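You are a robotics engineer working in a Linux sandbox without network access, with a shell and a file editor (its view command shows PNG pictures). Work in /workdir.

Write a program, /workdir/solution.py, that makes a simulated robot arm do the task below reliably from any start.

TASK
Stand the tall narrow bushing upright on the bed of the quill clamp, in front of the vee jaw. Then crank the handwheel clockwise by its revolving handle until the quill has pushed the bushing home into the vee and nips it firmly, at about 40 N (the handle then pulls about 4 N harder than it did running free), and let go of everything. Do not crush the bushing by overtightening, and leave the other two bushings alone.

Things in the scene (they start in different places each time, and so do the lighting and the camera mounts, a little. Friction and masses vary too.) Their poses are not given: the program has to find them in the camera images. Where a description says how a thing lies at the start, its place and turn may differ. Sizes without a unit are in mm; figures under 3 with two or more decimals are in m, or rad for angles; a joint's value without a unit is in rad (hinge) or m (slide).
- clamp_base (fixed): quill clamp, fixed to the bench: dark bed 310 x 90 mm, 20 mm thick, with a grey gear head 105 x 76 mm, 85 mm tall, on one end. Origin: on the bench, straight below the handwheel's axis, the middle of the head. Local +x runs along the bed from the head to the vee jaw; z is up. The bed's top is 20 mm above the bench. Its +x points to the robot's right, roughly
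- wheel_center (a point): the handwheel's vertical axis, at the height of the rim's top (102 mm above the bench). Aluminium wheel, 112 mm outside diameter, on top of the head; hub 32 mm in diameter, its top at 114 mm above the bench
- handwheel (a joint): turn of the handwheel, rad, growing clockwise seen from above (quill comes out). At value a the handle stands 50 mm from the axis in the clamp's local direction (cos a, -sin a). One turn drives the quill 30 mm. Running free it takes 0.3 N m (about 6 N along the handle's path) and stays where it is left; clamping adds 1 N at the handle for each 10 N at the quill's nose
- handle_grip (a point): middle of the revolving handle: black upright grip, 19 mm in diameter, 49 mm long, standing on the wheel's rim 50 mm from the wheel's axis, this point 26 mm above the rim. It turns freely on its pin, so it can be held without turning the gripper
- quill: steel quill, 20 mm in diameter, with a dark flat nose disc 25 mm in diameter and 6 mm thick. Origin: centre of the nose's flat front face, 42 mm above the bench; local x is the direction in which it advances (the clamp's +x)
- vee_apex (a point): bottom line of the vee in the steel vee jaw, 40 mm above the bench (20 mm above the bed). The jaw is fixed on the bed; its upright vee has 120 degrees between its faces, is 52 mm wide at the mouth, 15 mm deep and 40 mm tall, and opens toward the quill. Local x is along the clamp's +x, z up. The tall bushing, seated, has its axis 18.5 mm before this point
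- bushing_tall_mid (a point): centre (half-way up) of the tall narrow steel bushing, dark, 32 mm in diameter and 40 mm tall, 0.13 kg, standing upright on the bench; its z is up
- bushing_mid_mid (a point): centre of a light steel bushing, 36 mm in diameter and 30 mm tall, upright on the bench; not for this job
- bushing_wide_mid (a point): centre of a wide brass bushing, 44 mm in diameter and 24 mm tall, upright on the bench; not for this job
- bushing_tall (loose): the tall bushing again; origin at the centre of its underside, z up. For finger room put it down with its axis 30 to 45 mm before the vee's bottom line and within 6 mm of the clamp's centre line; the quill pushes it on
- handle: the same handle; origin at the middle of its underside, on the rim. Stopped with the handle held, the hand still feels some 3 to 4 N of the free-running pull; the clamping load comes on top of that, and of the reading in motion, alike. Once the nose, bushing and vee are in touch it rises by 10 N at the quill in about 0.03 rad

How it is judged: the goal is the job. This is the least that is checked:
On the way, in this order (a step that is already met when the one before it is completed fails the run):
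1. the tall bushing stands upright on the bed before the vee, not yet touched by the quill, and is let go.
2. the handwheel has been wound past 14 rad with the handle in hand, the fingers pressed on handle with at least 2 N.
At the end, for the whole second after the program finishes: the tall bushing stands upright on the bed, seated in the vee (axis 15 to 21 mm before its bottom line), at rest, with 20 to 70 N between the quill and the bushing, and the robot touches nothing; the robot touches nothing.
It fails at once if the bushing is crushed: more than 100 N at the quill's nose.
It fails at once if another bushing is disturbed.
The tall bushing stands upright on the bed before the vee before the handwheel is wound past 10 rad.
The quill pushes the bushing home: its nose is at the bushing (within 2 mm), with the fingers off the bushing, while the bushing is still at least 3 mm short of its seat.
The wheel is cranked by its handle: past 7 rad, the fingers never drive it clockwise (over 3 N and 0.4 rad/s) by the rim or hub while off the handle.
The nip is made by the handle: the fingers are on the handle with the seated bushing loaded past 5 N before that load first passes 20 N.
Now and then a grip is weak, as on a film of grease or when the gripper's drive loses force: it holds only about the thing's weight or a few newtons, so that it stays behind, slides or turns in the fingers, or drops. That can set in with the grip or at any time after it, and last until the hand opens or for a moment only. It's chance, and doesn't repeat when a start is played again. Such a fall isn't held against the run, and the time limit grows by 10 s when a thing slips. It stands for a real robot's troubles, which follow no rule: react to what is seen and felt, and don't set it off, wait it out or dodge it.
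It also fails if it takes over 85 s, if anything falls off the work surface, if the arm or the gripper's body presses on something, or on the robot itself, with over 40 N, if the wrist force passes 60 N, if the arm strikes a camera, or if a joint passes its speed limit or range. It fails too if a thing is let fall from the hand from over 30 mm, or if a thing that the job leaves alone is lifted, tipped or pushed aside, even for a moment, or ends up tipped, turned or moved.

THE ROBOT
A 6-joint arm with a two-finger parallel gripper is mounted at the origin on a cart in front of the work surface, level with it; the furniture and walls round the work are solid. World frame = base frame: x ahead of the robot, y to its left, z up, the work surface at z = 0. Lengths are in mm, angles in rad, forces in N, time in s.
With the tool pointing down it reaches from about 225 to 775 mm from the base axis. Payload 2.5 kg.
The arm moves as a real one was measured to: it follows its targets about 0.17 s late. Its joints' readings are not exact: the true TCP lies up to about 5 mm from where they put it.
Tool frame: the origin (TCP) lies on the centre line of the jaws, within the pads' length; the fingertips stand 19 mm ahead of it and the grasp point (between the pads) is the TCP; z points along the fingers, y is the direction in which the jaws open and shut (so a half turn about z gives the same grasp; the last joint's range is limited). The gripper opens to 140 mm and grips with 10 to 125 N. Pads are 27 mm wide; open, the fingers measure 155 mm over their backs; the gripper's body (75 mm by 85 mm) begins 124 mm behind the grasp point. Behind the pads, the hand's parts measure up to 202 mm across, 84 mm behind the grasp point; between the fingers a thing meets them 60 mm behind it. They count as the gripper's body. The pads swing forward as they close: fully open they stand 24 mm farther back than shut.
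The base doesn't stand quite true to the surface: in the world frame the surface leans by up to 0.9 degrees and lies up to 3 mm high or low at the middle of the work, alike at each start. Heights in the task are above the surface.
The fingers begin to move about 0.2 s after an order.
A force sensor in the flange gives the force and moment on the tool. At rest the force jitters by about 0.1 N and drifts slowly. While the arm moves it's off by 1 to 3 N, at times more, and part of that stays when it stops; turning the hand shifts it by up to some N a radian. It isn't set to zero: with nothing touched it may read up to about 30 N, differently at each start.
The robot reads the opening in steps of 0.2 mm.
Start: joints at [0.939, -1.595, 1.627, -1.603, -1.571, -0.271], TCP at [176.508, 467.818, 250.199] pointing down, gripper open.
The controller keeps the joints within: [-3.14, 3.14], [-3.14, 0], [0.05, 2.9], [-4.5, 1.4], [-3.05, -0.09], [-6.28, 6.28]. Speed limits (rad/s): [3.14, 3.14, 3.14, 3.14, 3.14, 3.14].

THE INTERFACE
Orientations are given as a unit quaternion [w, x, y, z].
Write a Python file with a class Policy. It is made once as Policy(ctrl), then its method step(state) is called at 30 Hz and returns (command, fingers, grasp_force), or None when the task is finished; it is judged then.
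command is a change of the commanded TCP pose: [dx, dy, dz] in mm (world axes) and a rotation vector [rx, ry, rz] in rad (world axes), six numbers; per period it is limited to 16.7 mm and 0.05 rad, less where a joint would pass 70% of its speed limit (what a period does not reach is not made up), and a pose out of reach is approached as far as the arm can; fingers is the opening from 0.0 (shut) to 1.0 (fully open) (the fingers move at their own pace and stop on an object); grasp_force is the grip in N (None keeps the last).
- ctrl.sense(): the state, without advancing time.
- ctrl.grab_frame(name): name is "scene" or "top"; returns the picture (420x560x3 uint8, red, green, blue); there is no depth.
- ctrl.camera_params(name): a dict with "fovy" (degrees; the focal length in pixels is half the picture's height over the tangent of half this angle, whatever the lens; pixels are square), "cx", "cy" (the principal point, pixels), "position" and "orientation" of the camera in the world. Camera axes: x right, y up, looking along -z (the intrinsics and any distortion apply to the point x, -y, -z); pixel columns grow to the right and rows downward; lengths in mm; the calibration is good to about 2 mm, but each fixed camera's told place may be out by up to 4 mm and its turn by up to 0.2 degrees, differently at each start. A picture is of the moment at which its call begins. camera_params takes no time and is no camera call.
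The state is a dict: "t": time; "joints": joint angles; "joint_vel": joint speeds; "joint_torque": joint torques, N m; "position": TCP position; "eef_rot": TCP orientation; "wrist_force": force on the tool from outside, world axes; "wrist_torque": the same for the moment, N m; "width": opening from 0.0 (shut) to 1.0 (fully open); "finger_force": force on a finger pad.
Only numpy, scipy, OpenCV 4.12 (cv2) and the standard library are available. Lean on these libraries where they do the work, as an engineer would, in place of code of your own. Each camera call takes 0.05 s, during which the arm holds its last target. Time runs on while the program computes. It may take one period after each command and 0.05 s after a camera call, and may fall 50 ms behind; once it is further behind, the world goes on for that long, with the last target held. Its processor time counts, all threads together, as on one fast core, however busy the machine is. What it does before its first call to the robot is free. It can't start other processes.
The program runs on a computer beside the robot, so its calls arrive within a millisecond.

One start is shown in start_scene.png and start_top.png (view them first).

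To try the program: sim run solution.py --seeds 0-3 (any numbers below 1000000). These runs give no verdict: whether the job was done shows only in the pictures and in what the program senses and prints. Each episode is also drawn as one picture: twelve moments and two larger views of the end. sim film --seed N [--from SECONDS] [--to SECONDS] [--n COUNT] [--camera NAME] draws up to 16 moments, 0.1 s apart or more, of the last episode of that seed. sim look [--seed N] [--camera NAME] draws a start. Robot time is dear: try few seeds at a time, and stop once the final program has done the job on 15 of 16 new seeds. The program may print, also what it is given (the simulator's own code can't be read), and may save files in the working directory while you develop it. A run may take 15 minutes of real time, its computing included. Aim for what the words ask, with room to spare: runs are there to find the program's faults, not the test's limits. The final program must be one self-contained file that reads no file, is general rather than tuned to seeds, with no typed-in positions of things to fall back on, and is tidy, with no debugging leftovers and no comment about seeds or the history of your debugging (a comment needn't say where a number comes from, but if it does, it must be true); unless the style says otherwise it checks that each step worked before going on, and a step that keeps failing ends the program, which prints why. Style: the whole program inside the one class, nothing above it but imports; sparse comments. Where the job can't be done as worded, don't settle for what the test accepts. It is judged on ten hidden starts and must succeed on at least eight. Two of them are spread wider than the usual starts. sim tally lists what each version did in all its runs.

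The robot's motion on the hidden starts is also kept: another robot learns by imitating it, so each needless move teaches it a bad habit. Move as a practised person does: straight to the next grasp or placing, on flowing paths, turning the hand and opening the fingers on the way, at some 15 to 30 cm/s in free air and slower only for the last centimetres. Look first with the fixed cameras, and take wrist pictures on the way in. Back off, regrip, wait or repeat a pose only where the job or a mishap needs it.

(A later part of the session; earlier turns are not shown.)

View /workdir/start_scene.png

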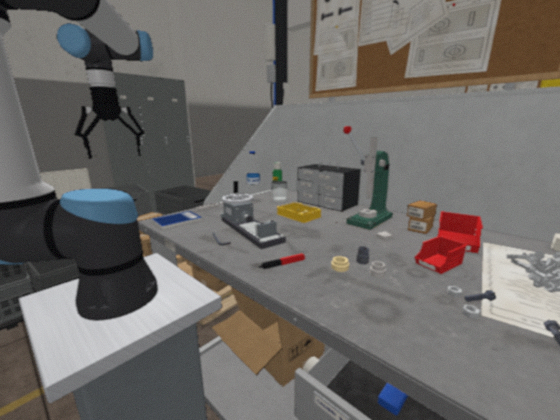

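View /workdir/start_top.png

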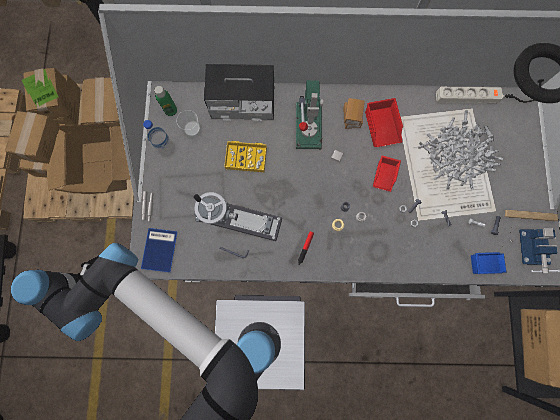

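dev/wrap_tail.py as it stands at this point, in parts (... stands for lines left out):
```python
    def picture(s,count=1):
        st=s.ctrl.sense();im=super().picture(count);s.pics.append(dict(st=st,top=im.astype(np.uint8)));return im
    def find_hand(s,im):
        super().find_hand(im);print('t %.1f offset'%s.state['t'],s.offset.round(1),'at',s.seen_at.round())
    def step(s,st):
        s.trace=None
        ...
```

```bash
cd /workdir; cp solution.py dev/sol_v5.py; python3 - <<'E'
s=open('solution.py').read()
def rep(a,b):
    global s
    assert s.count(a)==1,a
    s=s.replace(a,b)
def between(a,b,new):
    global s
    i=s.index(a);j=s.index(b,i);s=s[:i]+new+s[j:]
rep("    NIP, RISE","    LEAN = 0.38                  # the hand's tilt for reaching in under something, rad\n    NIP, RISE")
between("        self.cam = ctrl","        self.state = ctrl.sense()",'''        self.top, self.scene = self.camera("top"), self.camera("scene")
''')
s=s.replace('self.cam["position"]','self.top["position"]')
rep("        self.find_clamp(image)\n","        self.knobs = self.find_knobs(image, self.ctrl.grab_frame(\"scene\"))\n        self.find_clamp(image)\n")
rep("position, attitude = self.target.copy(), self.attitude()","position, attitude = self.target.copy(), self.attitude([self.yaw, self.tilt])")
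rep("turn = (self.attitude() * attitude.inv())","turn = (self.attitude([self.yaw, self.tilt]) * attitude.inv())")
between("    def pick(","        if strayed:",'''    def pick(self, spot, yaw, tilt=0.0):
        # Where it has fallen there may be little room, so there the fingers feel their way down.
        strayed = np.linalg.norm(spot - self.home) > 15
        here, goal = self.hand(), spot + [0, 0, self.HOLD + 38 * strayed]
        way = [goal + (135 - goal[2]) * self.behind([yaw, tilt]), goal]
        if np.linalg.norm((spot - here)[:2]) > 400:
            way.insert(0, np.r_[0.3 * here[:2] + 0.7 * way[0][:2], here[2]])
        self.opening, self.grip = 44.0 if strayed else 58.0, 25.0
        if not (yield from self.travel(way, yaw, tilt, sight=75, end_speed=20 * strayed)):
            return False
''')
between("        goal = self.on_clamp([self.apex - self.STANDOFF, 0, self.BED + self.hold])","        if (yield from carry(5",'''        spot, yaw, _ = self.plan_placing(self.yaw, self.tilt)
        goal = spot + [0, 0, self.hold]
        firm = lambda: abs(self.width() - width) < 1.5 and self.state["finger_force"] > self.grip / 2

        def carry(room, check):
            up = self.backed_to(110 + room)
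            way = [up, np.r_[(up + goal)[:2] / 2, 110 + room], np.r_[goal[:2], 125 + room], goal + [0, 0, room]]
            return self.travel(way, yaw, sight=50, end_speed=12, check=check)

''')
rep("self.pick(spot, lying + np.pi / 2)","self.pick(spot, self.nearest(lying + np.pi / 2, self.yaw))")
rep("swing = self.wrap(2 * (across - lying)) / 2","swing = self.nearest(across, lying) - lying")
rep("self.travel(way, self.heading + np.pi / 2)):","self.travel(way, self.nearest(self.heading + np.pi / 2, self.yaw), 0.0)):")
between("        here = self.hand()\n        reach","        yield from self.travel(way, tilt=0.0)",'''        reach = np.linalg.norm(spot[:2])
        bearing = max(np.arctan2(spot[1], spot[0]) - 240 / reach, -1.1)
        way = [self.backed_to(215), [reach * np.cos(bearing), reach * np.sin(bearing), 200]]
''')
# planning section
i=s.index("    def plan_grasp");j=s.index("    @staticmethod\n    def climb");s=s[:i]+s[j:]
between("    # ---- moving and feeling","            if check and not check():",'''    # ---- planning

    def plan_grasp(self, image, spot):
        """Place, bearing and tilt for the grip: clear of neighbours and knobs, with the least turning."""
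        square = self.heading + np.pi / 2
        span = np.arange(-70, 71, 2.0)
        view = self.plan_view(image, 15, spot[0] + span, spot[1] + span)
        clutter = np.clip(abs(view / np.median(view, axis=(0, 1)) - 1).max(2) / 0.15 - 1, 0, 1)
        x, y = np.meshgrid(span, span, indexing="ij")
        clutter[np.hypot(x, y) < 25] = 0
        swings = np.radians(np.arange(-90, 90, 5))
        if spot[2] == self.BED:
            along, across = self.from_clamp(spot)
            spot = self.on_clamp([min(along, self.apex - 33) if along < self.apex else along, across, self.BED])
            swings = [0.0]
        placing = {tilt: self.plan_placing(square, tilt)[2] for tilt in (0.0, self.LEAN, -self.LEAN)}

        def cost(angles):
            yaw, tilt = angles
            c, s = np.cos(yaw), np.sin(yaw)
            gap = np.hypot((abs(x * c + y * s) - 42).clip(0), (abs(y * c - x * s) - 14).clip(0))
            room = self.room(spot + [0, 0, self.HOLD] + np.outer([0, 100], self.behind(angles)), angles)
            return (np.sum(clutter * (1 - gap / 16).clip(0) ** 2) + 2 * abs(self.nearest(square, yaw) - yaw)
                    + 100 * abs(tilt) - 10 * (room + placing[tilt]))
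        return spot, *min([(self.nearest(square + swing, self.yaw), tilt) for swing in swings for tilt in placing],
                          key=cost)

    def plan_placing(self, yaw, tilt):
        """Place and bearing for putting the bushing down with the hand so tilted, and the room there."""
        spot = self.on_clamp([self.apex - self.STANDOFF - 8 * abs(tilt), 0, self.BED])
        near = self.nearest(self.heading + np.pi / 2, yaw)
        room = lambda bearing: self.room(spot + [[0, 0, self.HOLD], [0, 0, 100]], [bearing, tilt])
        far = near - np.copysign(np.pi, near - yaw)
        best = far if room(far) > room(near) + 1 else near
        return spot, best, room(best)

    def plan_path(self, points, angles, end_speed):
        """Position, hand angles and distance left for each period, bowed toward the base to pass knobs."""
        k = min(2, len(points) - 1)
        knots = np.r_[[0] * k, np.linspace(0, 1, len(points) - k + 1), [1] * k]
        spline = BSpline(knots, points, k)(np.linspace(0, 1, 300))
        arc = self.arc_length(spline)
        bow = self.ease((arc - 40) / 130) * self.ease((arc[-1] - arc - 40) / 130)
        inward = -np.r_[spline[150, :2], 0] / np.linalg.norm(spline[150, :2])
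        best = None
        for depth in range(0, 161, 20):
            plan = self.time_path(spline + depth * np.outer(bow, inward), angles, end_speed)
            room = self.room(*plan[:2])
            if best is None or room > best[0] + 1:
                best = room, plan
            if room >= 10:
                break
        if best[0] < -12:
            raise RuntimeError("a lever's knob hangs in the hand's way")
        return best[1]

    def time_path(self, path, angles, end_speed):
        arc = self.arc_length(path)
        steps, left = np.diff(arc), arc[-1] - arc
        bend = np.linalg.norm(np.gradient(np.gradient(path, arc, axis=0), arc, axis=0), axis=1)
        speed = np.minimum(np.sqrt(900 / (bend + 1e-6)).clip(60, 280), 45 + 3 * left)
        speed[0], speed[-1] = 0, end_speed
        speed = np.sqrt(np.minimum.accumulate(speed ** 2 - 2 * 600 * arc) + 2 * 600 * arc)
        speed = np.sqrt(np.minimum.accumulate((speed ** 2 - 2 * 450 * left)[::-1])[::-1] + 2 * 450 * left)
        times = np.r_[0, np.cumsum(2 * steps / (speed[1:] + speed[:-1]))]
        start = np.array([self.yaw, self.tilt])
        swing_time = max(0.75 * times[-1], 1.3 * np.linalg.norm(angles - start))
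        times *= swing_time / (0.75 * times[-1])
        ticks = np.arange(self.DT, times[-1] + self.DT, self.DT)
        return (np.column_stack([np.interp(ticks, times, axis) for axis in path.T]),
                start + np.outer(self.ease(ticks / swing_time), angles - start), np.interp(ticks, times, left))

    def room(self, positions, angles):
        """Least gap, counted up to 10 mm, between the knobs and the hand and wrist in these poses."""
        behind = self.behind(angles)
        wrist = positions + 1000 * self.LEVER * behind
        plane = np.arctan2(wrist[:, 1], wrist[:, 0]) - np.arcsin(134 / np.linalg.norm(wrist[:, :2], axis=1))
        housing = wrist + Rotation.from_euler("z", plane[:, None]).apply([-100, 25, 0])
        gaps = [10.0]
        for knob in self.knobs:
            height = np.sum((knob - positions) * behind, axis=1)
            beside = np.linalg.norm(knob - positions - height[:, None] * behind, axis=1)
            gaps.append(np.min(beside - np.interp(height, [120, 150], [85, 55])) - 17)
            gaps.append(np.min(np.linalg.norm(knob - housing, axis=1)) - 50 - 17)
        return min(gaps)

    # ---- moving and feeling

    def travel(self, way, yaw=None, tilt=None, sight=None, end_speed=0.0, check=None):
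        """Flows along a spline in the camera's frame, sighting the hand `sight` mm before the end."""
        shift = self.offset.copy()
        final = np.array([self.yaw if yaw is None else yaw, self.tilt if tilt is None else tilt])
        plan = self.plan_path(np.vstack([self.hand(), *way]), final, end_speed)
        for tick, (position, angles, left) in enumerate(zip(*plan)):
''')
between("            if sight and np.interp","            yield\n        return True",'''            if sight and left < sight:
                sight = None
                self.find_hand(self.picture())
            shift += np.clip(0.3 * (self.offset - shift), -0.8, 0.8)
            self.target = position - shift
            self.yaw, self.tilt = angles
''')
between("    def attitude(self)","    def hand(self)","")
rep("    def width(self):",'''    def backed_to(self, height):
        """The hand's place when drawn back along the fingers to about this height."""
        return self.hand() + max(height - self.target[2], 0) * self.behind([self.yaw, self.tilt])

    def behind(self, angles):
        return self.attitude(angles).apply([0, 0, 1])

    def width(self):''')
between("    def picture(","    def sample(",'''    def camera(self, name):
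        params = self.ctrl.camera_params(name)
        return dict(params, axes=Rotation.from_quat(params["orientation"], scalar_first=True).as_matrix(),
                    focal=210 / np.tan(np.radians(params["fovy"]) / 2))

    def picture(self, count=1):
        self.seen = self.ctrl.sense()
        return np.mean([self.ctrl.grab_frame("top") for _ in range(count)], axis=0, dtype=np.float32)

    def project(self, points):
        seen = (np.asarray(points, float) - self.top["position"]) @ self.top["axes"]
        return (self.top["cx"] - self.top["focal"] * seen[..., 0] / seen[..., 2],
                self.top["cy"] + self.top["focal"] * seen[..., 1] / seen[..., 2])

''')
rep("    def find_clamp(",'''    def find_knobs(self, top_image, scene_image):
        """Red lever knobs that hang over the bench, triangulated from the two cameras."""
        def rays(image, cam):
            red = np.uint8(image[..., 0] > 1.5 * image[..., 1:].max(2) + 10)
            _, _, stats, centres = cv2.connectedComponentsWithStats(red)
            return [cam["axes"] @ [u - cam["cx"], cam["cy"] - v, -cam["focal"]]
                    for (u, v), area in zip(centres, stats[:, cv2.CC_STAT_AREA]) if 20 < area < 130]
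        knobs, apart = [], self.scene["position"] - self.top["position"]
        for side in rays(scene_image, self.scene):
            for down in rays(top_image, self.top):
                lengths, miss = np.linalg.lstsq(np.c_[down, -side], apart, rcond=None)[:2]
                point = self.top["position"] + lengths[0] * down
                if miss[0] < 20 ** 2 and point[2] > 200:
                    knobs.append(point)
        return knobs

    def find_clamp(''')
rep('''        guess = self.seen_at + self.offset + [0, 0, self.CAP]
''','''        cap = self.seen["position"] + Rotation.from_quat(self.seen["eef_rot"], scalar_first=True).apply([0, 0, -self.CAP])
        guess = cap + self.offset
'''.replace('''        cap = self.seen["position"] + Rotation.from_quat(self.seen["eef_rot"], scalar_first=True).apply([0, 0, -self.CAP])
''','''        tool = Rotation.from_quat(self.seen["eef_rot"], scalar_first=True)
        cap = self.seen["position"] + tool.apply([0, 0, -self.CAP])
'''))
rep("            at = self.seen_at[:2]\n","            at = cap[:2]\n")
rep("    @staticmethod\n    def climb",'''    # ---- geometry

    @staticmethod
    def attitude(angles):
        """The hand's turn for (yaw, tilt): the jaws open along the bearing yaw, and it tilts about them."""
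        return Rotation.from_euler("ZX", angles)

    @staticmethod
    def nearest(bearing, to):
        """The same line as the bearing, within a quarter turn of `to`."""
        return bearing - np.pi * np.round((bearing - to) / np.pi)

    @staticmethod
    def arc_length(path):
        return np.r_[0, np.cumsum(np.linalg.norm(np.diff(path, axis=0), axis=1) + 1e-9)]

    @staticmethod
    def ease(u):
        u = np.clip(u, 0, 1)
        return u * u * (3 - 2 * u)

    @staticmethod
    def climb''')
open('solution.py','w').write(s)
E
sed -i "s/s.seen_at.round()/s.seen['position'].round()/" dev/wrap_tail.py
cd dev; cat > off3.py <<'E'
# kinematic dry run of the planner on saved start pictures
from off import *
import warnings;warnings.simplefilter('error')
def dry(p,im,spot):
    out=[]
    def travel(way,yaw=None,tilt=None,**k):
        final=np.array([p.yaw if yaw is None else yaw,p.tilt if tilt is None else tilt]);t=time.time()
        P,A,_=p.plan_path(np.vstack([p.hand(),*way]),final,k.get('end_speed',0));out.append('%.1fs r%.0f (%dms)'%(len(P)/30,p.room(P,A),1000*(time.time()-t)));p.target=P[-1]-p.offset;p.yaw,p.tilt=A[-1];return True;yield
    def ok(*a): return True;yield
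    p.travel=travel;p.settle=p.close=p.put_down=ok;p.home=spot
    g=p.plan_grasp(im,spot)
    try:
        list(p.pick(*g));list(p.place());y=p.yaw;list(p.take_handle())
    except RuntimeError as e: out.append(str(e));y=0
    return 'yaw %4.0f tilt %.2f place yaw %4.0f'%(np.degrees(g[1]),g[2],np.degrees(y)),out
def setup(k):
    p=Policy(C(load(k)));im=p.picture(2);p.knobs=p.find_knobs(im,p.ctrl.grab_frame('scene'));p.find_clamp(im);p.turn=p.count_turns(im,p.find_handle(im));p.find_hand(im);return p,im
for k in range(59):
    p,im=setup(k);b=p.find_bushing(im);print(k,p.knobs,b[:2].round(),*dry(p,im,b))
for x in(620,660,690):
  for y in(-100,-140,-190,-230,-270,-330):
    p,im=setup(0);print(x,y,*dry(p,im*0+100,np.array([x,y,0.])))
for ax,h in(((590,0),-1.25),((600,-30),-1.3),((570,20),-1.15)):
    p,im=setup(0);p.axis=np.array(ax);p.heading=h;print(ax,p.plan_placing(0,0)[0],*dry(p,im*0+100,np.array([450,-330,0.])))
E
python3 off3.py
```

```text
0 [array([ 677.16, -130.94,  336.39])] [ 433. -322.] yaw   15 tilt 0.00 place yaw   15 ['4.0s r10 (0ms)', '2.0s r10 (0ms)', '1.7s r10 (0ms)']
1 [array([ 681.87, -135.67,  339.36])] [ 574. -220.] yaw  -17 tilt 0.00 place yaw  -17 ['3.8s r10 (0ms)', '1.9s r10 (0ms)', '1.7s r10 (0ms)']
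2 [array([ 679.27, -137.57,  339.26])] [ 372. -329.] yaw    2 tilt 0.00 place yaw    2 ['3.9s r10 (0ms)', '2.1s r10 (0ms)', '1.7s r10 (0ms)']
3 [array([ 683.01, -134.99,  339.34])] [ 552. -224.] yaw   36 tilt 0.00 place yaw  -14 ['3.8s r10 (0ms)', '1.9s r10 (0ms)', '1.8s r10 (0ms)']
4 [array([ 675.2 , -132.49,  337.33])] [ 554. -145.] yaw  -15 tilt 0.00 place yaw  -15 ['3.6s r10 (0ms)', '1.9s r10 (0ms)', '1.7s r10 (0ms)']
5 [array([ 678.43, -135.45,  339.32])] [ 398. -329.] yaw   -8 tilt 0.00 place yaw   -8 ['4.0s r10 (0ms)', '2.3s r10 (0ms)', '1.8s r10 (0ms)']
6 [array([ 676.71, -134.55,  343.71])] [ 414. -270.] yaw    5 tilt 0.00 place yaw   -5 ['3.8s r10 (0ms)', '2.1s r10 (0ms)', '1.7s r10 (0ms)']
7 [array([ 677.79, -134.36,  338.34])] [ 430. -184.] yaw   60 tilt 0.00 place yaw  -10 ['3.5s r10 (0ms)', '2.1s r10 (0ms)', '1.7s r10 (0ms)']
8 [array([ 682.56, -134.8 ,  341.11])] [ 492. -267.] yaw    9 tilt 0.00 place yaw    9 ['3.9s r10 (0ms)', '2.0s r10 (0ms)', '1.9s r10 (0ms)']
9 [array([ 678.78, -137.44,  339.05])] [ 514. -237.] yaw    9 tilt 0.00 place yaw    9 ['3.8s r10 (0ms)', '1.9s r10 (0ms)', '1.9s r10 (0ms)']
10 [array([ 673.54, -135.81,  337.12])] [ 609. -191.] yaw  -17 tilt 0.00 place yaw  -17 ['3.8s r10 (1ms)', '1.9s r10 (0ms)', '1.7s r10 (0ms)']
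11 [array([ 677.84, -134.38,  341.47])] [ 435. -360.] yaw   -8 tilt 0.00 place yaw  -13 ['4.1s r10 (0ms)', '2.2s r10 (0ms)', '1.8s r10 (0ms)']
12 [array([ 678.92, -133.59,  336.27])] [ 631. -291.] yaw  -37 tilt 0.00 place yaw  -12 ['4.2s r10 (0ms)', '2.3s r10 (0ms)', '1.7s r10 (0ms)']
13 [array([ 684.6 , -133.85,  341.48])] [ 486. -171.] yaw   -8 tilt 0.00 place yaw   -8 ['3.6s r10 (1ms)', '1.9s r10 (0ms)', '1.7s r10 (0ms)']
14 [array([ 676.8 , -129.8 ,  339.89])] [ 383. -333.] yaw   12 tilt 0.00 place yaw   12 ['4.0s r10 (0ms)', '2.0s r10 (0ms)', '1.7s r10 (0ms)']
15 [array([ 680.97, -133.57,  336.41])] [ 476. -330.] yaw  -16 tilt 0.00 place yaw  -16 ['4.0s r10 (0ms)', '2.6s r10 (0ms)', '1.7s r10 (0ms)']
16 [array([ 676.69, -138.78,  336.51])] [ 445. -344.] yaw   -6 tilt 0.00 place yaw   -6 ['4.1s r10 (0ms)', '2.0s r10 (0ms)', '1.9s r10 (0ms)']
17 [array([ 675.54, -134.05,  338.52])] [ 398. -355.] yaw    5 tilt 0.00 place yaw   -5 ['4.1s r10 (0ms)', '2.0s r10 (0ms)', '1.7s r10 (0ms)']
18 [array([ 679.33, -130.85,  336.01])] [ 531. -242.] yaw  -10 tilt 0.00 place yaw  -15 ['3.8s r10 (0ms)', '2.2s r10 (0ms)', '1.7s r10 (0ms)']
19 [array([ 681.3 , -130.01,  335.74])] [ 565. -351.] yaw  -25 tilt 0.00 place yaw  -15 ['4.2s r10 (0ms)', '2.6s r10 (0ms)', '1.8s r10 (0ms)']
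20 [array([ 676.65, -139.39,  341.42])] [ 353. -310.] yaw    1 tilt 0.00 place yaw    1 ['3.8s r10 (0ms)', '2.3s r10 (0ms)', '1.7s r10 (0ms)']
21 [array([ 681.96, -131.76,  342.88])] [ 500. -381.] yaw  -15 tilt 0.00 place yaw  -15 ['4.2s r10 (0ms)', '2.3s r10 (0ms)', '1.7s r10 (0ms)']
22 [array([ 678.41, -138.57,  337.15])] [ 365. -318.] yaw    5 tilt 0.00 place yaw    5 ['3.9s r10 (0ms)', '2.0s r10 (0ms)', '1.9s r10 (0ms)']
23 [array([ 678.03, -139.62,  339.86])] [ 514. -318.] yaw  -14 tilt 0.00 place yaw  -14 ['4.1s r10 (0ms)', '1.9s r10 (0ms)', '1.7s r10 (0ms)']
24 [array([ 676.34, -141.57,  341.06])] [ 452. -469.] yaw  -16 tilt 0.00 place yaw  -16 ['4.5s r10 (0ms)', '2.5s r10 (0ms)', '1.7s r10 (0ms)']
25 [array([ 677.67, -132.93,  338.69])] [ 635. -195.] yaw    3 tilt 0.38 place yaw    3 ['4.0s r10 (0ms)', '2.1s r10 (0ms)', '1.7s r10 (0ms)']
26 [array([ 683.88, -135.91,  335.84])] [ 467. -315.] yaw    6 tilt 0.00 place yaw    6 ['4.0s r10 (0ms)', '1.9s r10 (0ms)', '1.8s r10 (0ms)']
27 [array([ 677.11, -138.08,  344.89])] [ 515. -461.] yaw  -61 tilt 0.00 place yaw  -11 ['4.5s r10 (0ms)', '2.8s r10 (0ms)', '1.9s r10 (0ms)']
28 [array([ 678.35, -129.1 ,  337.18])] [ 333. -282.] yaw  -10 tilt 0.00 place yaw  -10 ['3.8s r10 (0ms)', '2.4s r10 (0ms)', '1.7s r10 (0ms)']
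29 [array([ 682.23, -140.94,  336.87])] [ 494. -293.] yaw  -10 tilt 0.00 place yaw  -10 ['3.9s r10 (0ms)', '2.1s r10 (0ms)', '1.7s r10 (0ms)']
30 [array([ 676.89, -134.83,  341.14])] [ 519. -371.] yaw  -16 tilt 0.00 place yaw  -11 ['4.2s r10 (0ms)', '2.1s r10 (0ms)', '1.8s r10 (0ms)']
31 [array([ 677.16, -134.13,  338.02])] [ 479. -336.] yaw   -7 tilt 0.00 place yaw   -7 ['4.1s r10 (0ms)', '2.2s r10 (0ms)', '1.7s r10 (0ms)']
32 [array([ 672.99, -137.11,  338.36])] [ 371. -362.] yaw    2 tilt 0.00 place yaw    2 ['4.0s r10 (0ms)', '2.3s r10 (0ms)', '1.7s r10 (0ms)']
33 [array([ 676.56, -136.05,  340.02])] [ 441. -227.] yaw    1 tilt 0.00 place yaw    1 ['3.7s r10 (0ms)', '1.9s r10 (0ms)', '1.8s r10 (0ms)']
34 [array([ 675.01, -138.75,  339.43])] [ 459. -200.] yaw  -17 tilt 0.00 place yaw  -17 ['3.6s r10 (0ms)', '1.9s r10 (0ms)', '1.8s r10 (0ms)']
35 [array([ 678.24, -143.03,  343.08])] [ 370. -418.] yaw    4 tilt 0.00 place yaw    4 ['4.2s r10 (0ms)', '2.4s r10 (0ms)', '1.7s r10 (0ms)']
36 [array([ 677.62, -138.09,  337.16])] [ 369. -370.] yaw    4 tilt 0.00 place yaw    4 ['4.1s r10 (0ms)', '2.4s r10 (0ms)', '1.8s r10 (0ms)']
37 [array([ 680.89, -136.42,  336.97])] [ 483. -369.] yaw    9 tilt 0.00 place yaw    9 ['4.2s r10 (0ms)', '2.1s r10 (0ms)', '1.8s r10 (0ms)']
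38 [array([ 677.24, -132.05,  335.15])] [ 573. -293.] yaw   -4 tilt 0.00 place yaw   -4 ['4.1s r10 (0ms)', '2.4s r10 (0ms)', '1.8s r10 (0ms)']
39 [array([ 678.61, -138.57,  334.89])] [ 363. -284.] yaw   23 tilt 0.00 place yaw   13 ['3.8s r10 (0ms)', '2.0s r10 (0ms)', '1.7s r10 (0ms)']
40 [array([ 677.28, -133.67,  339.07])] [ 441. -313.] yaw   22 tilt 0.00 place yaw   12 ['3.9s r10 (0ms)', '2.2s r10 (0ms)', '1.7s r10 (0ms)']
41 [array([ 679.05, -130.54,  341.19])] [ 351. -395.] yaw   53 tilt 0.00 place yaw    3 ['4.2s r10 (0ms)', '2.6s r10 (0ms)', '1.9s r10 (0ms)']
42 [array([ 677.29, -134.3 ,  338.71])] [ 429. -267.] yaw    4 tilt 0.00 place yaw    4 ['3.8s r10 (0ms)', '2.0s r10 (0ms)', '1.7s r10 (0ms)']
43 [array([ 681.1 , -128.74,  338.8 ])] [ 444. -472.] yaw    5 tilt 0.00 place yaw    5 ['4.5s r10 (0ms)', '3.0s r10 (0ms)', '1.7s r10 (0ms)']
44 [array([ 678.82, -132.43,  333.04])] [ 496. -339.] yaw   16 tilt 0.00 place yaw   16 ['4.1s r10 (0ms)', '1.9s r8 (2ms)', '1.7s r8 (2ms)']
45 [array([ 679.53, -134.3 ,  340.38])] [ 408. -242.] yaw   14 tilt 0.00 place yaw   14 ['3.7s r10 (0ms)', '1.9s r10 (0ms)', '1.7s r10 (0ms)']
46 [array([ 677.24, -135.67,  337.82])] [ 456. -326.] yaw   12 tilt 0.00 place yaw   12 ['4.0s r10 (0ms)', '2.2s r10 (0ms)', '1.7s r10 (0ms)']
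47 [array([ 675.66, -133.45,  341.87])] [ 483. -229.] yaw  -20 tilt 0.00 place yaw    5 ['3.7s r10 (0ms)', '2.0s r10 (0ms)', '1.8s r10 (0ms)']
48 [array([ 681.82, -131.54,  334.36])] [ 469. -288.] yaw   -7 tilt 0.00 place yaw   -7 ['3.9s r10 (0ms)', '1.9s r10 (0ms)', '1.8s r10 (0ms)']
49 [array([ 679.02, -133.62,  335.71])] [ 610. -179.] yaw  -50 tilt 0.00 place yaw  -10 ['3.8s r10 (0ms)', '1.9s r10 (0ms)', '1.8s r10 (0ms)']
50 [array([ 676.25, -133.5 ,  338.65])] [ 501. -230.] yaw  -14 tilt 0.00 place yaw  -14 ['3.8s r10 (0ms)', '2.0s r10 (0ms)', '1.8s r10 (0ms)']
51 [array([ 682.79, -136.62,  342.94])] [ 402. -311.] yaw   -9 tilt 0.00 place yaw   11 ['3.9s r10 (0ms)', '2.4s r10 (0ms)', '1.7s r10 (0ms)']
52 [array([ 674.63, -137.74,  333.09])] [ 371. -402.] yaw   -5 tilt 0.00 place yaw   -5 ['4.2s r10 (0ms)', '2.2s r10 (0ms)', '1.9s r10 (0ms)']
53 [array([ 680.82, -136.54,  337.07])] [ 508. -215.] yaw   -8 tilt 0.00 place yaw   -8 ['3.7s r10 (0ms)', '1.9s r10 (0ms)', '1.9s r10 (0ms)']
54 [array([ 679.51, -133.08,  338.5 ])] [ 470. -299.] yaw    8 tilt 0.00 place yaw   -7 ['3.9s r10 (0ms)', '2.2s r10 (0ms)', '1.8s r10 (0ms)']
55 [array([ 680.2 , -132.52,  342.9 ])] [ 530. -359.] yaw  -18 tilt 0.00 place yaw   17 ['4.2s r10 (0ms)', '1.9s r10 (0ms)', '1.8s r10 (0ms)']
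56 [array([ 683.77, -139.24,  340.59])] [ 516. -387.] yaw  -23 tilt 0.00 place yaw   -3 ['4.3s r10 (0ms)', '2.6s r10 (0ms)', '1.7s r10 (0ms)']
57 [array([ 675.46, -133.49,  336.33])] [ 664. -149.] yaw  -47 tilt 0.38 place yaw   -7 ['3.8s r10 (0ms)', '1.9s r10 (0ms)', '1.8s r10 (0ms)']
58 [array([ 677.82, -141.76,  339.49])] [ 658. -190.] yaw   13 tilt 0.38 place yaw   13 ['4.0s r10 (1ms)', '2.0s r10 (0ms)', '1.9s r10 (0ms)']
620 -100 yaw   15 tilt 0.38 place yaw   15 ['3.8s r9 (2ms)', '1.8s r10 (0ms)', '1.7s r10 (0ms)']
620 -140 yaw   15 tilt 0.38 place yaw   15 ['3.8s r10 (0ms)', '1.8s r10 (0ms)', '1.7s r10 (0ms)']
620 -190 yaw   15 tilt 0.00 place yaw   15 ['3.8s r8 (3ms)', '1.8s r10 (2ms)', '1.7s r10 (0ms)']
620 -230 yaw   15 tilt 0.00 place yaw   15 ['4.0s r10 (0ms)', '1.9s r10 (0ms)', '1.7s r10 (0ms)']
620 -270 yaw   15 tilt 0.00 place yaw   15 ['4.1s r10 (0ms)', '1.9s r10 (0ms)', '1.7s r10 (0ms)']
620 -330 yaw   15 tilt 0.00 place yaw   15 ['4.3s r10 (0ms)', '2.0s r10 (0ms)', '1.7s r10 (0ms)']
660 -100 yaw   15 tilt -0.38 place yaw   15 ['3.6s r10 (0ms)', '1.8s r10 (0ms)', '1.7s r10 (0ms)']
660 -140 yaw   15 tilt 0.38 place yaw   15 ['3.9s r10 (1ms)', '1.9s r10 (0ms)', '1.7s r10 (0ms)']
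660 -190 yaw   15 tilt 0.38 place yaw   15 ['4.0s r10 (1ms)', '1.9s r10 (0ms)', '1.7s r10 (0ms)']
660 -230 yaw   15 tilt 0.00 place yaw   15 ['4.0s r10 (1ms)', '1.9s r9 (1ms)', '1.7s r10 (0ms)']
660 -270 yaw   15 tilt 0.00 place yaw   15 ['4.1s r10 (0ms)', '1.9s r10 (0ms)', '1.7s r10 (0ms)']
660 -330 yaw   15 tilt 0.00 place yaw   15 ['4.3s r10 (0ms)', '2.0s r10 (0ms)', '1.7s r10 (0ms)']
690 -100 yaw   15 tilt -0.38 place yaw   15 ['3.7s r10 (0ms)', '1.8s r10 (0ms)', '1.7s r10 (0ms)']
690 -140 yaw   15 tilt -0.38 place yaw   15 ['3.8s r10 (0ms)', '1.8s r10 (0ms)', '1.7s r10 (0ms)']
690 -190 yaw   15 tilt 0.38 place yaw   15 ['4.1s r10 (1ms)', '1.9s r10 (0ms)', '1.7s r10 (0ms)']
690 -230 yaw   15 tilt 0.38 place yaw   15 ['4.2s r10 (1ms)', '2.0s r10 (0ms)', '1.7s r10 (0ms)']
690 -270 yaw   15 tilt 0.00 place yaw   15 ['4.2s r10 (1ms)', '2.0s r10 (0ms)', '1.7s r10 (0ms)']
690 -330 yaw   15 tilt 0.00 place yaw   15 ['4.4s r10 (1ms)', '2.1s r10 (0ms)', '1.7s r10 (0ms)']
(590, 0) [ 640.01 -150.51   20.  ] yaw   18 tilt 0.38 place yaw   18 ['4.1s r10 (0ms)', '2.1s r10 (0ms)', '2.5s r5 (2ms)']
(600, -30) [ 642.43 -182.82   20.  ] yaw   16 tilt 0.38 place yaw   16 ['4.1s r10 (0ms)', '2.0s r10 (0ms)', '2.5s r3 (2ms)']
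(570, 20) [ 634.79 -124.76   20.  ] yaw   24 tilt 0.38 place yaw -156 ['4.1s r10 (0ms)', '5.5s r10 (0ms)', '1.7s r10 (0ms)']
Exception ignored in: <_io.FileIO name='/workdir/dev/s_000.pkl' mode='rb' closefd=True>
Traceback (most recent call last):
  File "/workdir/dev/common.py", line 3, in load
    def load(k): return pickle.load(open('/workdir/dev/s_%03d.pkl'%k,'rb'))
ResourceWarning: unclosed file <_io.BufferedReader name='/workdir/dev/s_000.pkl'>
Exception ignored in: <_io.FileIO name='/workdir/dev/s_001.pkl' mode='rb' closefd=True>
Traceback (most recent call last):
  File "/workdir/dev/common.py", line 3, in load
    def load(k): return pickle.load(open('/workdir/dev/s_%03d.pkl'%k,'rb'))
ResourceWarning: unclosed file <_io.BufferedReader name='/workdir/dev/s_001.pkl'>
Exception ignored in: <_io.FileIO name='/workdir/dev/s_002.pkl' mode='rb' closefd=True>
Traceback (most recent call last):
  File "/workdir/dev/common.py", line 3, in load
    def load(k): return pickle.load(open('/workdir/dev/s_%03d.pkl'%k,'rb'))
ResourceWarning: unclosed file <_io.BufferedReader name='/workdir/dev/s_002.pkl'>
Exception ignored in: <_io.FileIO name='/workdir/dev/s_003.pkl' mode='rb' closefd=True>
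Traceback (most recent call last):
  File "/workdir/dev/common.py", line 3, in load
    def load(k): return pickle.load(open('/workdir/dev/s_%03d.pkl'%k,'rb'))
ResourceWarning: unclosed file <_io.BufferedReader name='/workdir/dev/s_003.pkl'>
Exception ignored in: <_io.FileIO name='/workdir/dev/s_004.pkl' mode='rb' closefd=True>
Traceback (most recent call last):
  File "/workdir/dev/common.py", line 3, in load
    def load(k): return pickle.load(open('/workdir/dev/s_%03d.pkl'%k,'rb'))
ResourceWarning: unclosed file <_io.BufferedReader name='/workdir/dev/s_004.pkl'>
Exception ignored in: <_io.FileIO name='/workdir/dev/s_005.pkl' mode='rb' closefd=True>
Traceback (most recent call last):
  File "/workdir/dev/common.py", line 3, in load
    def load(k): return pickle.load(open('/workdir/dev/s_%03d.pkl'%k,'rb'))
ResourceWarning: unclosed file <_io.BufferedReader name='/workdir/dev/s_005.pkl'>
Exception ignored in: <_io.FileIO name='/workdir/dev/s_006.pkl' mode='rb' closefd=True>
Traceback (most recent call last):
  File "/workdir/dev/common.py", line 3, in load
    def load(k): return pickle.load(open('/workdir/dev/s_%03d.pkl'%k,'rb'))
ResourceWarning: unclosed file <_io.BufferedReader name='/workdir/dev/s_006.pkl'>
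Exception ignored in: <_io.FileIO name='/workdir/dev/s_007.pkl' mode='rb' closefd=True>
Traceback (most recent call last):
  File "/workdir/dev/common.py", line 3, in load
    def load(k): return pickle.load(open('/workdir/dev/s_%03d.pkl'%k,'rb'))
ResourceWarning: unclosed file <_io.BufferedReader name='/workdir/dev/s_007.pkl'>
Exception ignored in: <_io.FileIO name='/workdir/dev/s_008.pkl' mode='rb' closefd=True>
Traceback (most recent call last):
  File "/workdir/dev/common.py", line 3, in load
    def load(k): return pickle.load(open('/workdir/dev/s_%03d.pkl'%k,'rb'))
ResourceWarning: unclosed file <_io.BufferedReader name='/workdir/dev/s_008.pkl'>
Exception ignored in: <_io.FileIO name='/workdir/dev/s_009.pkl' mode='rb' closefd=True>
Traceback (most recent call last):
  File "/workdir/dev/common.py", line 3, in load
    def load(k): return pickle.load(open('/workdir/dev/s_%03d.pkl'%k,'rb'))
ResourceWarning: unclosed file <_io.BufferedReader name='/workdir/dev/s_009.pkl'>
Exception ignored in: <_io.FileIO name='/workdir/dev/s_010.pkl' mode='rb' closefd=True>
Traceback (most recent call last):
  File "/workdir/dev/common.py", line 3, in load
    def load(k): return pickle.load(open('/workdir/dev/s_%03d.pkl'%k,'rb'))
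ResourceWarning: unclosed file <_io.BufferedReader name='/workdir/dev/s_010.pkl'>
Exception ignored in: <_io.FileIO name='/workdir/dev/s_011.pkl' mode='rb' closefd=True>
Traceback (most recent call last):
  File "/workdir/dev/common.py", line 3, in load
    def load(k): return pickle.load(open('/workdir/dev/s_%03d.pkl'%k,'rb'))
ResourceWarning: unclosed file <_io.BufferedReader name='/workdir/dev/s_011.pkl'>
Exception ignored in: <_io.FileIO name='/workdir/dev/s_012.pkl' mode='rb' closefd=True>
Traceback (most recent call last):
  File "/workdir/dev/common.py", line 3, in load
    def load(k): return pickle.load(open('/workdir/dev/s_%03d.pkl'%k,'rb'))
ResourceWarning: unclosed file <_io.BufferedReader name='/workdir/dev/s_012.pkl'>
Exception ignored in: <_io.FileIO name='/workdir/dev/s_013.pkl' mode='rb' closefd=True>
Traceback (most recent call last):
  File "/workdir/dev/common.py", line 3, in load
    def load(k): return pickle.load(open('/workdir/dev/s_%03d.pkl'%k,'rb'))
ResourceWarning: unclosed file <_io.BufferedReader name='/workdir/dev/s_013.pkl'>
Exception ignored in: <_io.FileIO name='/workdir/dev/s_014.pkl' mode='rb' closefd=True>
Traceback (most recent call last):
  File "/workdir/dev/common.py", line 3, in load
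    def load(k): return pickle.load(open('/workdir/dev/s_%03d.pkl'%k,'rb'))
ResourceWarning: unclosed file <_io.BufferedReader name='/workdir/dev/s_014.pkl'>
Exception ignored in: <_io.FileIO name='/workdir/dev/s_015.pkl' mode='rb' closefd=True>
Traceback (most recent call last):
  File "/workdir/dev/common.py", line 3, in load
    def load(k): return pickle.load(open('/workdir/dev/s_%03d.pkl'%k,'rb'))
ResourceWarning: unclosed file <_io.BufferedReader name='/workdir/dev/s_015.pkl'>
Exception ignored in: <_io.FileIO name='/workdir/dev/s_016.pkl' mode='rb' closefd=True>
Traceback (most recent call last):
  File "/workdir/dev/common.py", line 3, in load
    def load(k): return pickle.load(open('/workdir/dev/s_%03d.pkl'%k,'rb'))
ResourceWarning: unclosed file <_io.BufferedReader name='/workdir/dev/s_016.pkl'>
Exception ignored in: <_io.FileIO name='/workdir/dev/s_017.pkl' mode='rb' closefd=True>
Traceback (most recent call last):
  File "/workdir/dev/common.py", line 3, in load
    def load(k): return pickle.load(open('/workdir/dev/s_%03d.pkl'%k,'rb'))
ResourceWarning: unclosed file <_io.BufferedReader name='/workdir/dev/s_017.pkl'>
Exception ignored in: <_io.FileIO name='/workdir/dev/s_018.pkl' mode='rb' closefd=True>
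Traceback (most recent call last):
  File "/workdir/dev/common.py", line 3, in load
    def load(k): return pickle.load(open('/workdir/dev/s_%03d.pkl'%k,'rb'))
ResourceWarning: unclosed file <_io.BufferedReader name='/workdir/dev/s_018.pkl'>
Exception ignored in: <_io.FileIO name='/workdir/dev/s_019.pkl' mode='rb' closefd=True>
Traceback (most recent call last):
  File "/workdir/dev/common.py", line 3, in load
    def load(k): return pickle.load(open('/workdir/dev/s_%03d.pkl'%k,'rb'))
ResourceWarning: unclosed file <_io.BufferedReader name='/workdir/dev/s_019.pkl'>
Exception ignored in: <_io.FileIO name='/workdir/dev/s_020.pkl' mode='rb' closefd=True>
Traceback (most recent call last):
  File "/workdir/dev/common.py", line 3, in load
    def load(k): return pickle.load(open('/workdir/dev/s_%03d.pkl'%k,'rb'))
ResourceWarning: unclosed file <_io.BufferedReader name='/workdir/dev/s_020.pkl'>
Exception ignored in: <_io.FileIO name='/workdir/dev/s_021.pkl' mode='rb' closefd=True>
Traceback (most recent call last):
  File "/workdir/dev/common.py", line 3, in load
    def load(k): return pickle.load(open('/workdir/dev/s_%03d.pkl'%k,'rb'))
ResourceWarning: unclosed file <_io.BufferedReader name='/workdir/dev/s_021.pkl'>
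Exception ignored in: <_io.FileIO name='/workdir/dev/s_022.pkl' mode='rb' closefd=True>
Traceback (most recent call last):
  File "/workdir/dev/common.py", line 3, in load
    def load(k): return pickle.load(open('/workdir/dev/s_%03d.pkl'%k,'rb'))
ResourceWarning: unclosed file <_io.BufferedReader name='/workdir/dev/s_022.pkl'>
Exception ignored in: <_io.FileIO name='/workdir/dev/s_023.pkl' mode='rb' closefd=True>
Traceback (most recent call last):
  File "/workdir/dev/common.py", line 3, in load
    def load(k): return pickle.load(open('/workdir/dev/s_%03d.pkl'%k,'rb'))
ResourceWarning: unclosed file <_io.BufferedReader name='/workdir/dev/s_023.pkl'>
Exception ignored in: <_io.FileIO name='/workdir/dev/s_024.pkl' mode='rb' closefd=True>
Traceback (most recent call last):
  File "/workdir/dev/common.py", line 3, in load
    def load(k): return pickle.load(open('/workdir/dev/s_%03d.pkl'%k,'rb'))
ResourceWarning: unclosed file <_io.BufferedReader name='/workdir/dev/s_024.pkl'>
Exception ignored in: <_io.FileIO name='/workdir/dev/s_025.pkl' mode='rb' closefd=True>
Traceback (most recent call last):
  File "/workdir/dev/common.py", line 3, in load
    def load(k): return pickle.load(open('/workdir/dev/s_%03d.pkl'%k,'rb'))
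ResourceWarning: unclosed file <_io.BufferedReader name='/workdir/dev/s_025.pkl'>
Exception ignored in: <_io.FileIO name='/workdir/dev/s_026.pkl' mode='rb' closefd=True>
Traceback (most recent call last):
  File "/workdir/dev/common.py", line 3, in load
    def load(k): return pickle.load(open('/workdir/dev/s_%03d.pkl'%k,'rb'))
ResourceWarning: unclosed file <_io.BufferedReader name='/workdir/dev/s_026.pkl'>
Exception ignored in: <_io.FileIO name='/workdir/dev/s_027.pkl' mode='rb' closefd=True>
Traceback (most recent call last):
  File "/workdir/dev/common.py", line 3, in load
    def load(k): return pickle.load(open('/workdir/dev/s_%03d.pkl'%k,'rb'))
ResourceWarning: unclosed file <_io.BufferedReader name='/workdir/dev/s_027.pkl'>
Exception ignored in: <_io.FileIO name='/workdir/dev/s_028.pkl' mode='rb' closefd=True>
Traceback (most recent call last):
  File "/workdir/dev/common.py", line 3, in load
    def load(k): return pickle.load(open('/workdir/dev/s_%03d.pkl'%k,'rb'))
ResourceWarning: unclosed file <_io.BufferedReader name='/workdir/dev/s_028.pkl'>
Exception ignored in: <_io.FileIO name='/workdir/dev/s_029.pkl' mode='rb' closefd=True>
Traceback (most recent call last):
  File "/workdir/dev/common.py", line 3, in load
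< truncated lines 149-254 >
...oad(open('/workdir/dev/s_%03d.pkl'%k,'rb'))
ResourceWarning: unclosed file <_io.BufferedReader name='/workdir/dev/s_050.pkl'>
Exception ignored in: <_io.FileIO name='/workdir/dev/s_051.pkl' mode='rb' closefd=True>
Traceback (most recent call last):
  File "/workdir/dev/common.py", line 3, in load
    def load(k): return pickle.load(open('/workdir/dev/s_%03d.pkl'%k,'rb'))
ResourceWarning: unclosed file <_io.BufferedReader name='/workdir/dev/s_051.pkl'>
Exception ignored in: <_io.FileIO name='/workdir/dev/s_052.pkl' mode='rb' closefd=True>
Traceback (most recent call last):
  File "/workdir/dev/common.py", line 3, in load
    def load(k): return pickle.load(open('/workdir/dev/s_%03d.pkl'%k,'rb'))
ResourceWarning: unclosed file <_io.BufferedReader name='/workdir/dev/s_052.pkl'>
Exception ignored in: <_io.FileIO name='/workdir/dev/s_053.pkl' mode='rb' closefd=True>
Traceback (most recent call last):
  File "/workdir/dev/common.py", line 3, in load
    def load(k): return pickle.load(open('/workdir/dev/s_%03d.pkl'%k,'rb'))
ResourceWarning: unclosed file <_io.BufferedReader name='/workdir/dev/s_053.pkl'>
Exception ignored in: <_io.FileIO name='/workdir/dev/s_054.pkl' mode='rb' closefd=True>
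Traceback (most recent call last):
  File "/workdir/dev/common.py", line 3, in load
    def load(k): return pickle.load(open('/workdir/dev/s_%03d.pkl'%k,'rb'))
ResourceWarning: unclosed file <_io.BufferedReader name='/workdir/dev/s_054.pkl'>
Exception ignored in: <_io.FileIO name='/workdir/dev/s_055.pkl' mode='rb' closefd=True>
Traceback (most recent call last):
  File "/workdir/dev/common.py", line 3, in load
    def load(k): return pickle.load(open('/workdir/dev/s_%03d.pkl'%k,'rb'))
ResourceWarning: unclosed file <_io.BufferedReader name='/workdir/dev/s_055.pkl'>
Exception ignored in: <_io.FileIO name='/workdir/dev/s_056.pkl' mode='rb' closefd=True>
Traceback (most recent call last):
  File "/workdir/dev/common.py", line 3, in load
    def load(k): return pickle.load(open('/workdir/dev/s_%03d.pkl'%k,'rb'))
ResourceWarning: unclosed file <_io.BufferedReader name='/workdir/dev/s_056.pkl'>
Exception ignored in: <_io.FileIO name='/workdir/dev/s_057.pkl' mode='rb' closefd=True>
Traceback (most recent call last):
  File "/workdir/dev/common.py", line 3, in load
    def load(k): return pickle.load(open('/workdir/dev/s_%03d.pkl'%k,'rb'))
ResourceWarning: unclosed file <_io.BufferedReader name='/workdir/dev/s_057.pkl'>
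Exception ignored in: <_io.FileIO name='/workdir/dev/s_058.pkl' mode='rb' closefd=True>
Traceback (most recent call last):
  File "/workdir/dev/common.py", line 3, in load
    def load(k): return pickle.load(open('/workdir/dev/s_%03d.pkl'%k,'rb'))
ResourceWarning: unclosed file <_io.BufferedReader name='/workdir/dev/s_058.pkl'>
Exception ignored in: <_io.FileIO name='/workdir/dev/s_000.pkl' mode='rb' closefd=True>
Traceback (most recent call last):
  File "/workdir/dev/common.py", line 3, in load
    def load(k): return pickle.load(open('/workdir/dev/s_%03d.pkl'%k,'rb'))
ResourceWarning: unclosed file <_io.BufferedReader name='/workdir/dev/s_000.pkl'>
Exception ignored in: <_io.FileIO name='/workdir/dev/s_000.pkl' mode='rb' closefd=True>
Traceback (most recent call last):
  File "/workdir/dev/common.py", line 3, in load
    def load(k): return pickle.load(open('/workdir/dev/s_%03d.pkl'%k,'rb'))
ResourceWarning: unclosed file <_io.BufferedReader name='/workdir/dev/s_000.pkl'>
Exception ignored in: <_io.FileIO name='/workdir/dev/s_000.pkl' mode='rb' closefd=True>
Traceback (most recent call last):
  File "/workdir/dev/common.py", line 3, in load
    def load(k): return pickle.load(open('/workdir/dev/s_%03d.pkl'%k,'rb'))
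ResourceWarning: unclosed file <_io.BufferedReader name='/workdir/dev/s_000.pkl'>
Exception ignored in: <_io.FileIO name='/workdir/dev/s_000.pkl' mode='rb' closefd=True>
Traceback (most recent call last):
  File "/workdir/dev/common.py", line 3, in load
    def load(k): return pickle.load(open('/workdir/dev/s_%03d.pkl'%k,'rb'))
ResourceWarning: unclosed file <_io.BufferedReader name='/workdir/dev/s_000.pkl'>
Exception ignored in: <_io.FileIO name='/workdir/dev/s_000.pkl' mode='rb' closefd=True>
Traceback (most recent call last):
  File "/workdir/dev/common.py", line 3, in load
    def load(k): return pickle.load(open('/workdir/dev/s_%03d.pkl'%k,'rb'))
ResourceWarning: unclosed file <_io.BufferedReader name='/workdir/dev/s_000.pkl'>
Exception ignored in: <_io.FileIO name='/workdir/dev/s_000.pkl' mode='rb' closefd=True>
Traceback (most recent call last):
  File "/workdir/dev/common.py", line 3, in load
    def load(k): return pickle.load(open('/workdir/dev/s_%03d.pkl'%k,'rb'))
ResourceWarning: unclosed file <_io.BufferedReader name='/workdir/dev/s_000.pkl'>
Exception ignored in: <_io.FileIO name='/workdir/dev/s_000.pkl' mode='rb' closefd=True>
Traceback (most recent call last):
  File "/workdir/dev/common.py", line 3, in load
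    def load(k): return pickle.load(open('/workdir/dev/s_%03d.pkl'%k,'rb'))
ResourceWarning: unclosed file <_io.BufferedReader name='/workdir/dev/s_000.pkl'>
Exception ignored in: <_io.FileIO name='/workdir/dev/s_000.pkl' mode='rb' closefd=True>
Traceback (most recent call last):
  File "/workdir/dev/common.py", line 3, in load
    def load(k): return pickle.load(open('/workdir/dev/s_%03d.pkl'%k,'rb'))
ResourceWarning: unclosed file <_io.BufferedReader name='/workdir/dev/s_000.pkl'>
Exception ignored in: <_io.FileIO name='/workdir/dev/s_000.pkl' mode='rb' closefd=True>
Traceback (most recent call last):
  File "/workdir/dev/common.py", line 3, in load
    def load(k): return pickle.load(open('/workdir/dev/s_%03d.pkl'%k,'rb'))
ResourceWarning: unclosed file <_io.BufferedReader name='/workdir/dev/s_000.pkl'>
Exception ignored in: <_io.FileIO name='/workdir/dev/s_000.pkl' mode='rb' closefd=True>
Traceback (most recent call last):
  File "/workdir/dev/common.py", line 3, in load
    def load(k): return pickle.load(open('/workdir/dev/s_%03d.pkl'%k,'rb'))
ResourceWarning: unclosed file <_io.BufferedReader name='/workdir/dev/s_000.pkl'>
Exception ignored in: <_io.FileIO name='/workdir/dev/s_000.pkl' mode='rb' closefd=True>
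Traceback (most recent call last):
  File "/workdir/dev/common.py", line 3, in load
    def load(k): return pickle.load(open('/workdir/dev/s_%03d.pkl'%k,'rb'))
ResourceWarning: unclosed file <_io.BufferedReader name='/workdir/dev/s_000.pkl'>
Exception ignored in: <_io.FileIO name='/workdir/dev/s_000.pkl' mode='rb' closefd=True>
Traceback (most recent call last):
  File "/workdir/dev/common.py", line 3, in load
    def load(k): return pickle.load(open('/workdir/dev/s_%03d.pkl'%k,'rb'))
ResourceWarning: unclosed file <_io.BufferedReader name='/workdir/dev/s_000.pkl'>
Exception ignored in: <_io.FileIO name='/workdir/dev/s_000.pkl' mode='rb' closefd=True>
Traceback (most recent call last):
  File "/workdir/dev/common.py", line 3, in load
    def load(k): return pickle.load(open('/workdir/dev/s_%03d.pkl'%k,'rb'))
ResourceWarning: unclosed file <_io.BufferedReader name='/workdir/dev/s_000.pkl'>
Exception ignored in: <_io.FileIO name='/workdir/dev/s_000.pkl' mode='rb' closefd=True>
Traceback (most recent call last):
  File "/workdir/dev/common.py", line 3, in load
    def load(k): return pickle.load(open('/workdir/dev/s_%03d.pkl'%k,'rb'))
ResourceWarning: unclosed file <_io.BufferedReader name='/workdir/dev/s_000.pkl'>
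Exception ignored in: <_io.FileIO name='/workdir/dev/s_000.pkl' mode='rb' closefd=True>
Traceback (most recent call last):
  File "/workdir/dev/common.py", line 3, in load
    def load(k): return pickle.load(open('/workdir/dev/s_%03d.pkl'%k,'rb'))
ResourceWarning: unclosed file <_io.BufferedReader name='/workdir/dev/s_000.pkl'>
Exception ignored in: <_io.FileIO name='/workdir/dev/s_000.pkl' mode='rb' closefd=True>
Traceback (most recent call last):
  File "/workdir/dev/common.py", line 3, in load
    def load(k): return pickle.load(open('/workdir/dev/s_%03d.pkl'%k,'rb'))
ResourceWarning: unclosed file <_io.BufferedReader name='/workdir/dev/s_000.pkl'>
Exception ignored in: <_io.FileIO name='/workdir/dev/s_000.pkl' mode='rb' closefd=True>
Traceback (most recent call last):
  File "/workdir/dev/common.py", line 3, in load
    def load(k): return pickle.load(open('/workdir/dev/s_%03d.pkl'%k,'rb'))
ResourceWarning: unclosed file <_io.BufferedReader name='/workdir/dev/s_000.pkl'>
Exception ignored in: <_io.FileIO name='/workdir/dev/s_000.pkl' mode='rb' closefd=True>
Traceback (most recent call last):
  File "/workdir/dev/common.py", line 3, in load
    def load(k): return pickle.load(open('/workdir/dev/s_%03d.pkl'%k,'rb'))
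ResourceWarning: unclosed file <_io.BufferedReader name='/workdir/dev/s_000.pkl'>
Exception ignored in: <_io.FileIO name='/workdir/dev/s_000.pkl' mode='rb' closefd=True>
Traceback (most recent call last):
  File "/workdir/dev/common.py", line 3, in load
    def load(k): return pickle.load(open('/workdir/dev/s_%03d.pkl'%k,'rb'))
ResourceWarning: unclosed file <_io.BufferedReader name='/workdir/dev/s_000.pkl'>
Exception ignored in: <_io.FileIO name='/workdir/dev/s_000.pkl' mode='rb' closefd=True>
Traceback (most recent call last):
  File "/workdir/dev/common.py", line 3, in load
    def load(k): return pickle.load(open('/workdir/dev/s_%03d.pkl'%k,'rb'))
ResourceWarning: unclosed file <_io.BufferedReader name='/workdir/dev/s_000.pkl'>
Exception ignored in: <_io.FileIO name='/workdir/dev/s_000.pkl' mode='rb' closefd=True>
Traceback (most recent call last):
  File "/workdir/dev/common.py", line 3, in load
    def load(k): return pickle.load(open('/workdir/dev/s_%03d.pkl'%k,'rb'))
ResourceWarning: unclosed file <_io.BufferedReader name='/workdir/dev/s_000.pkl'>
```

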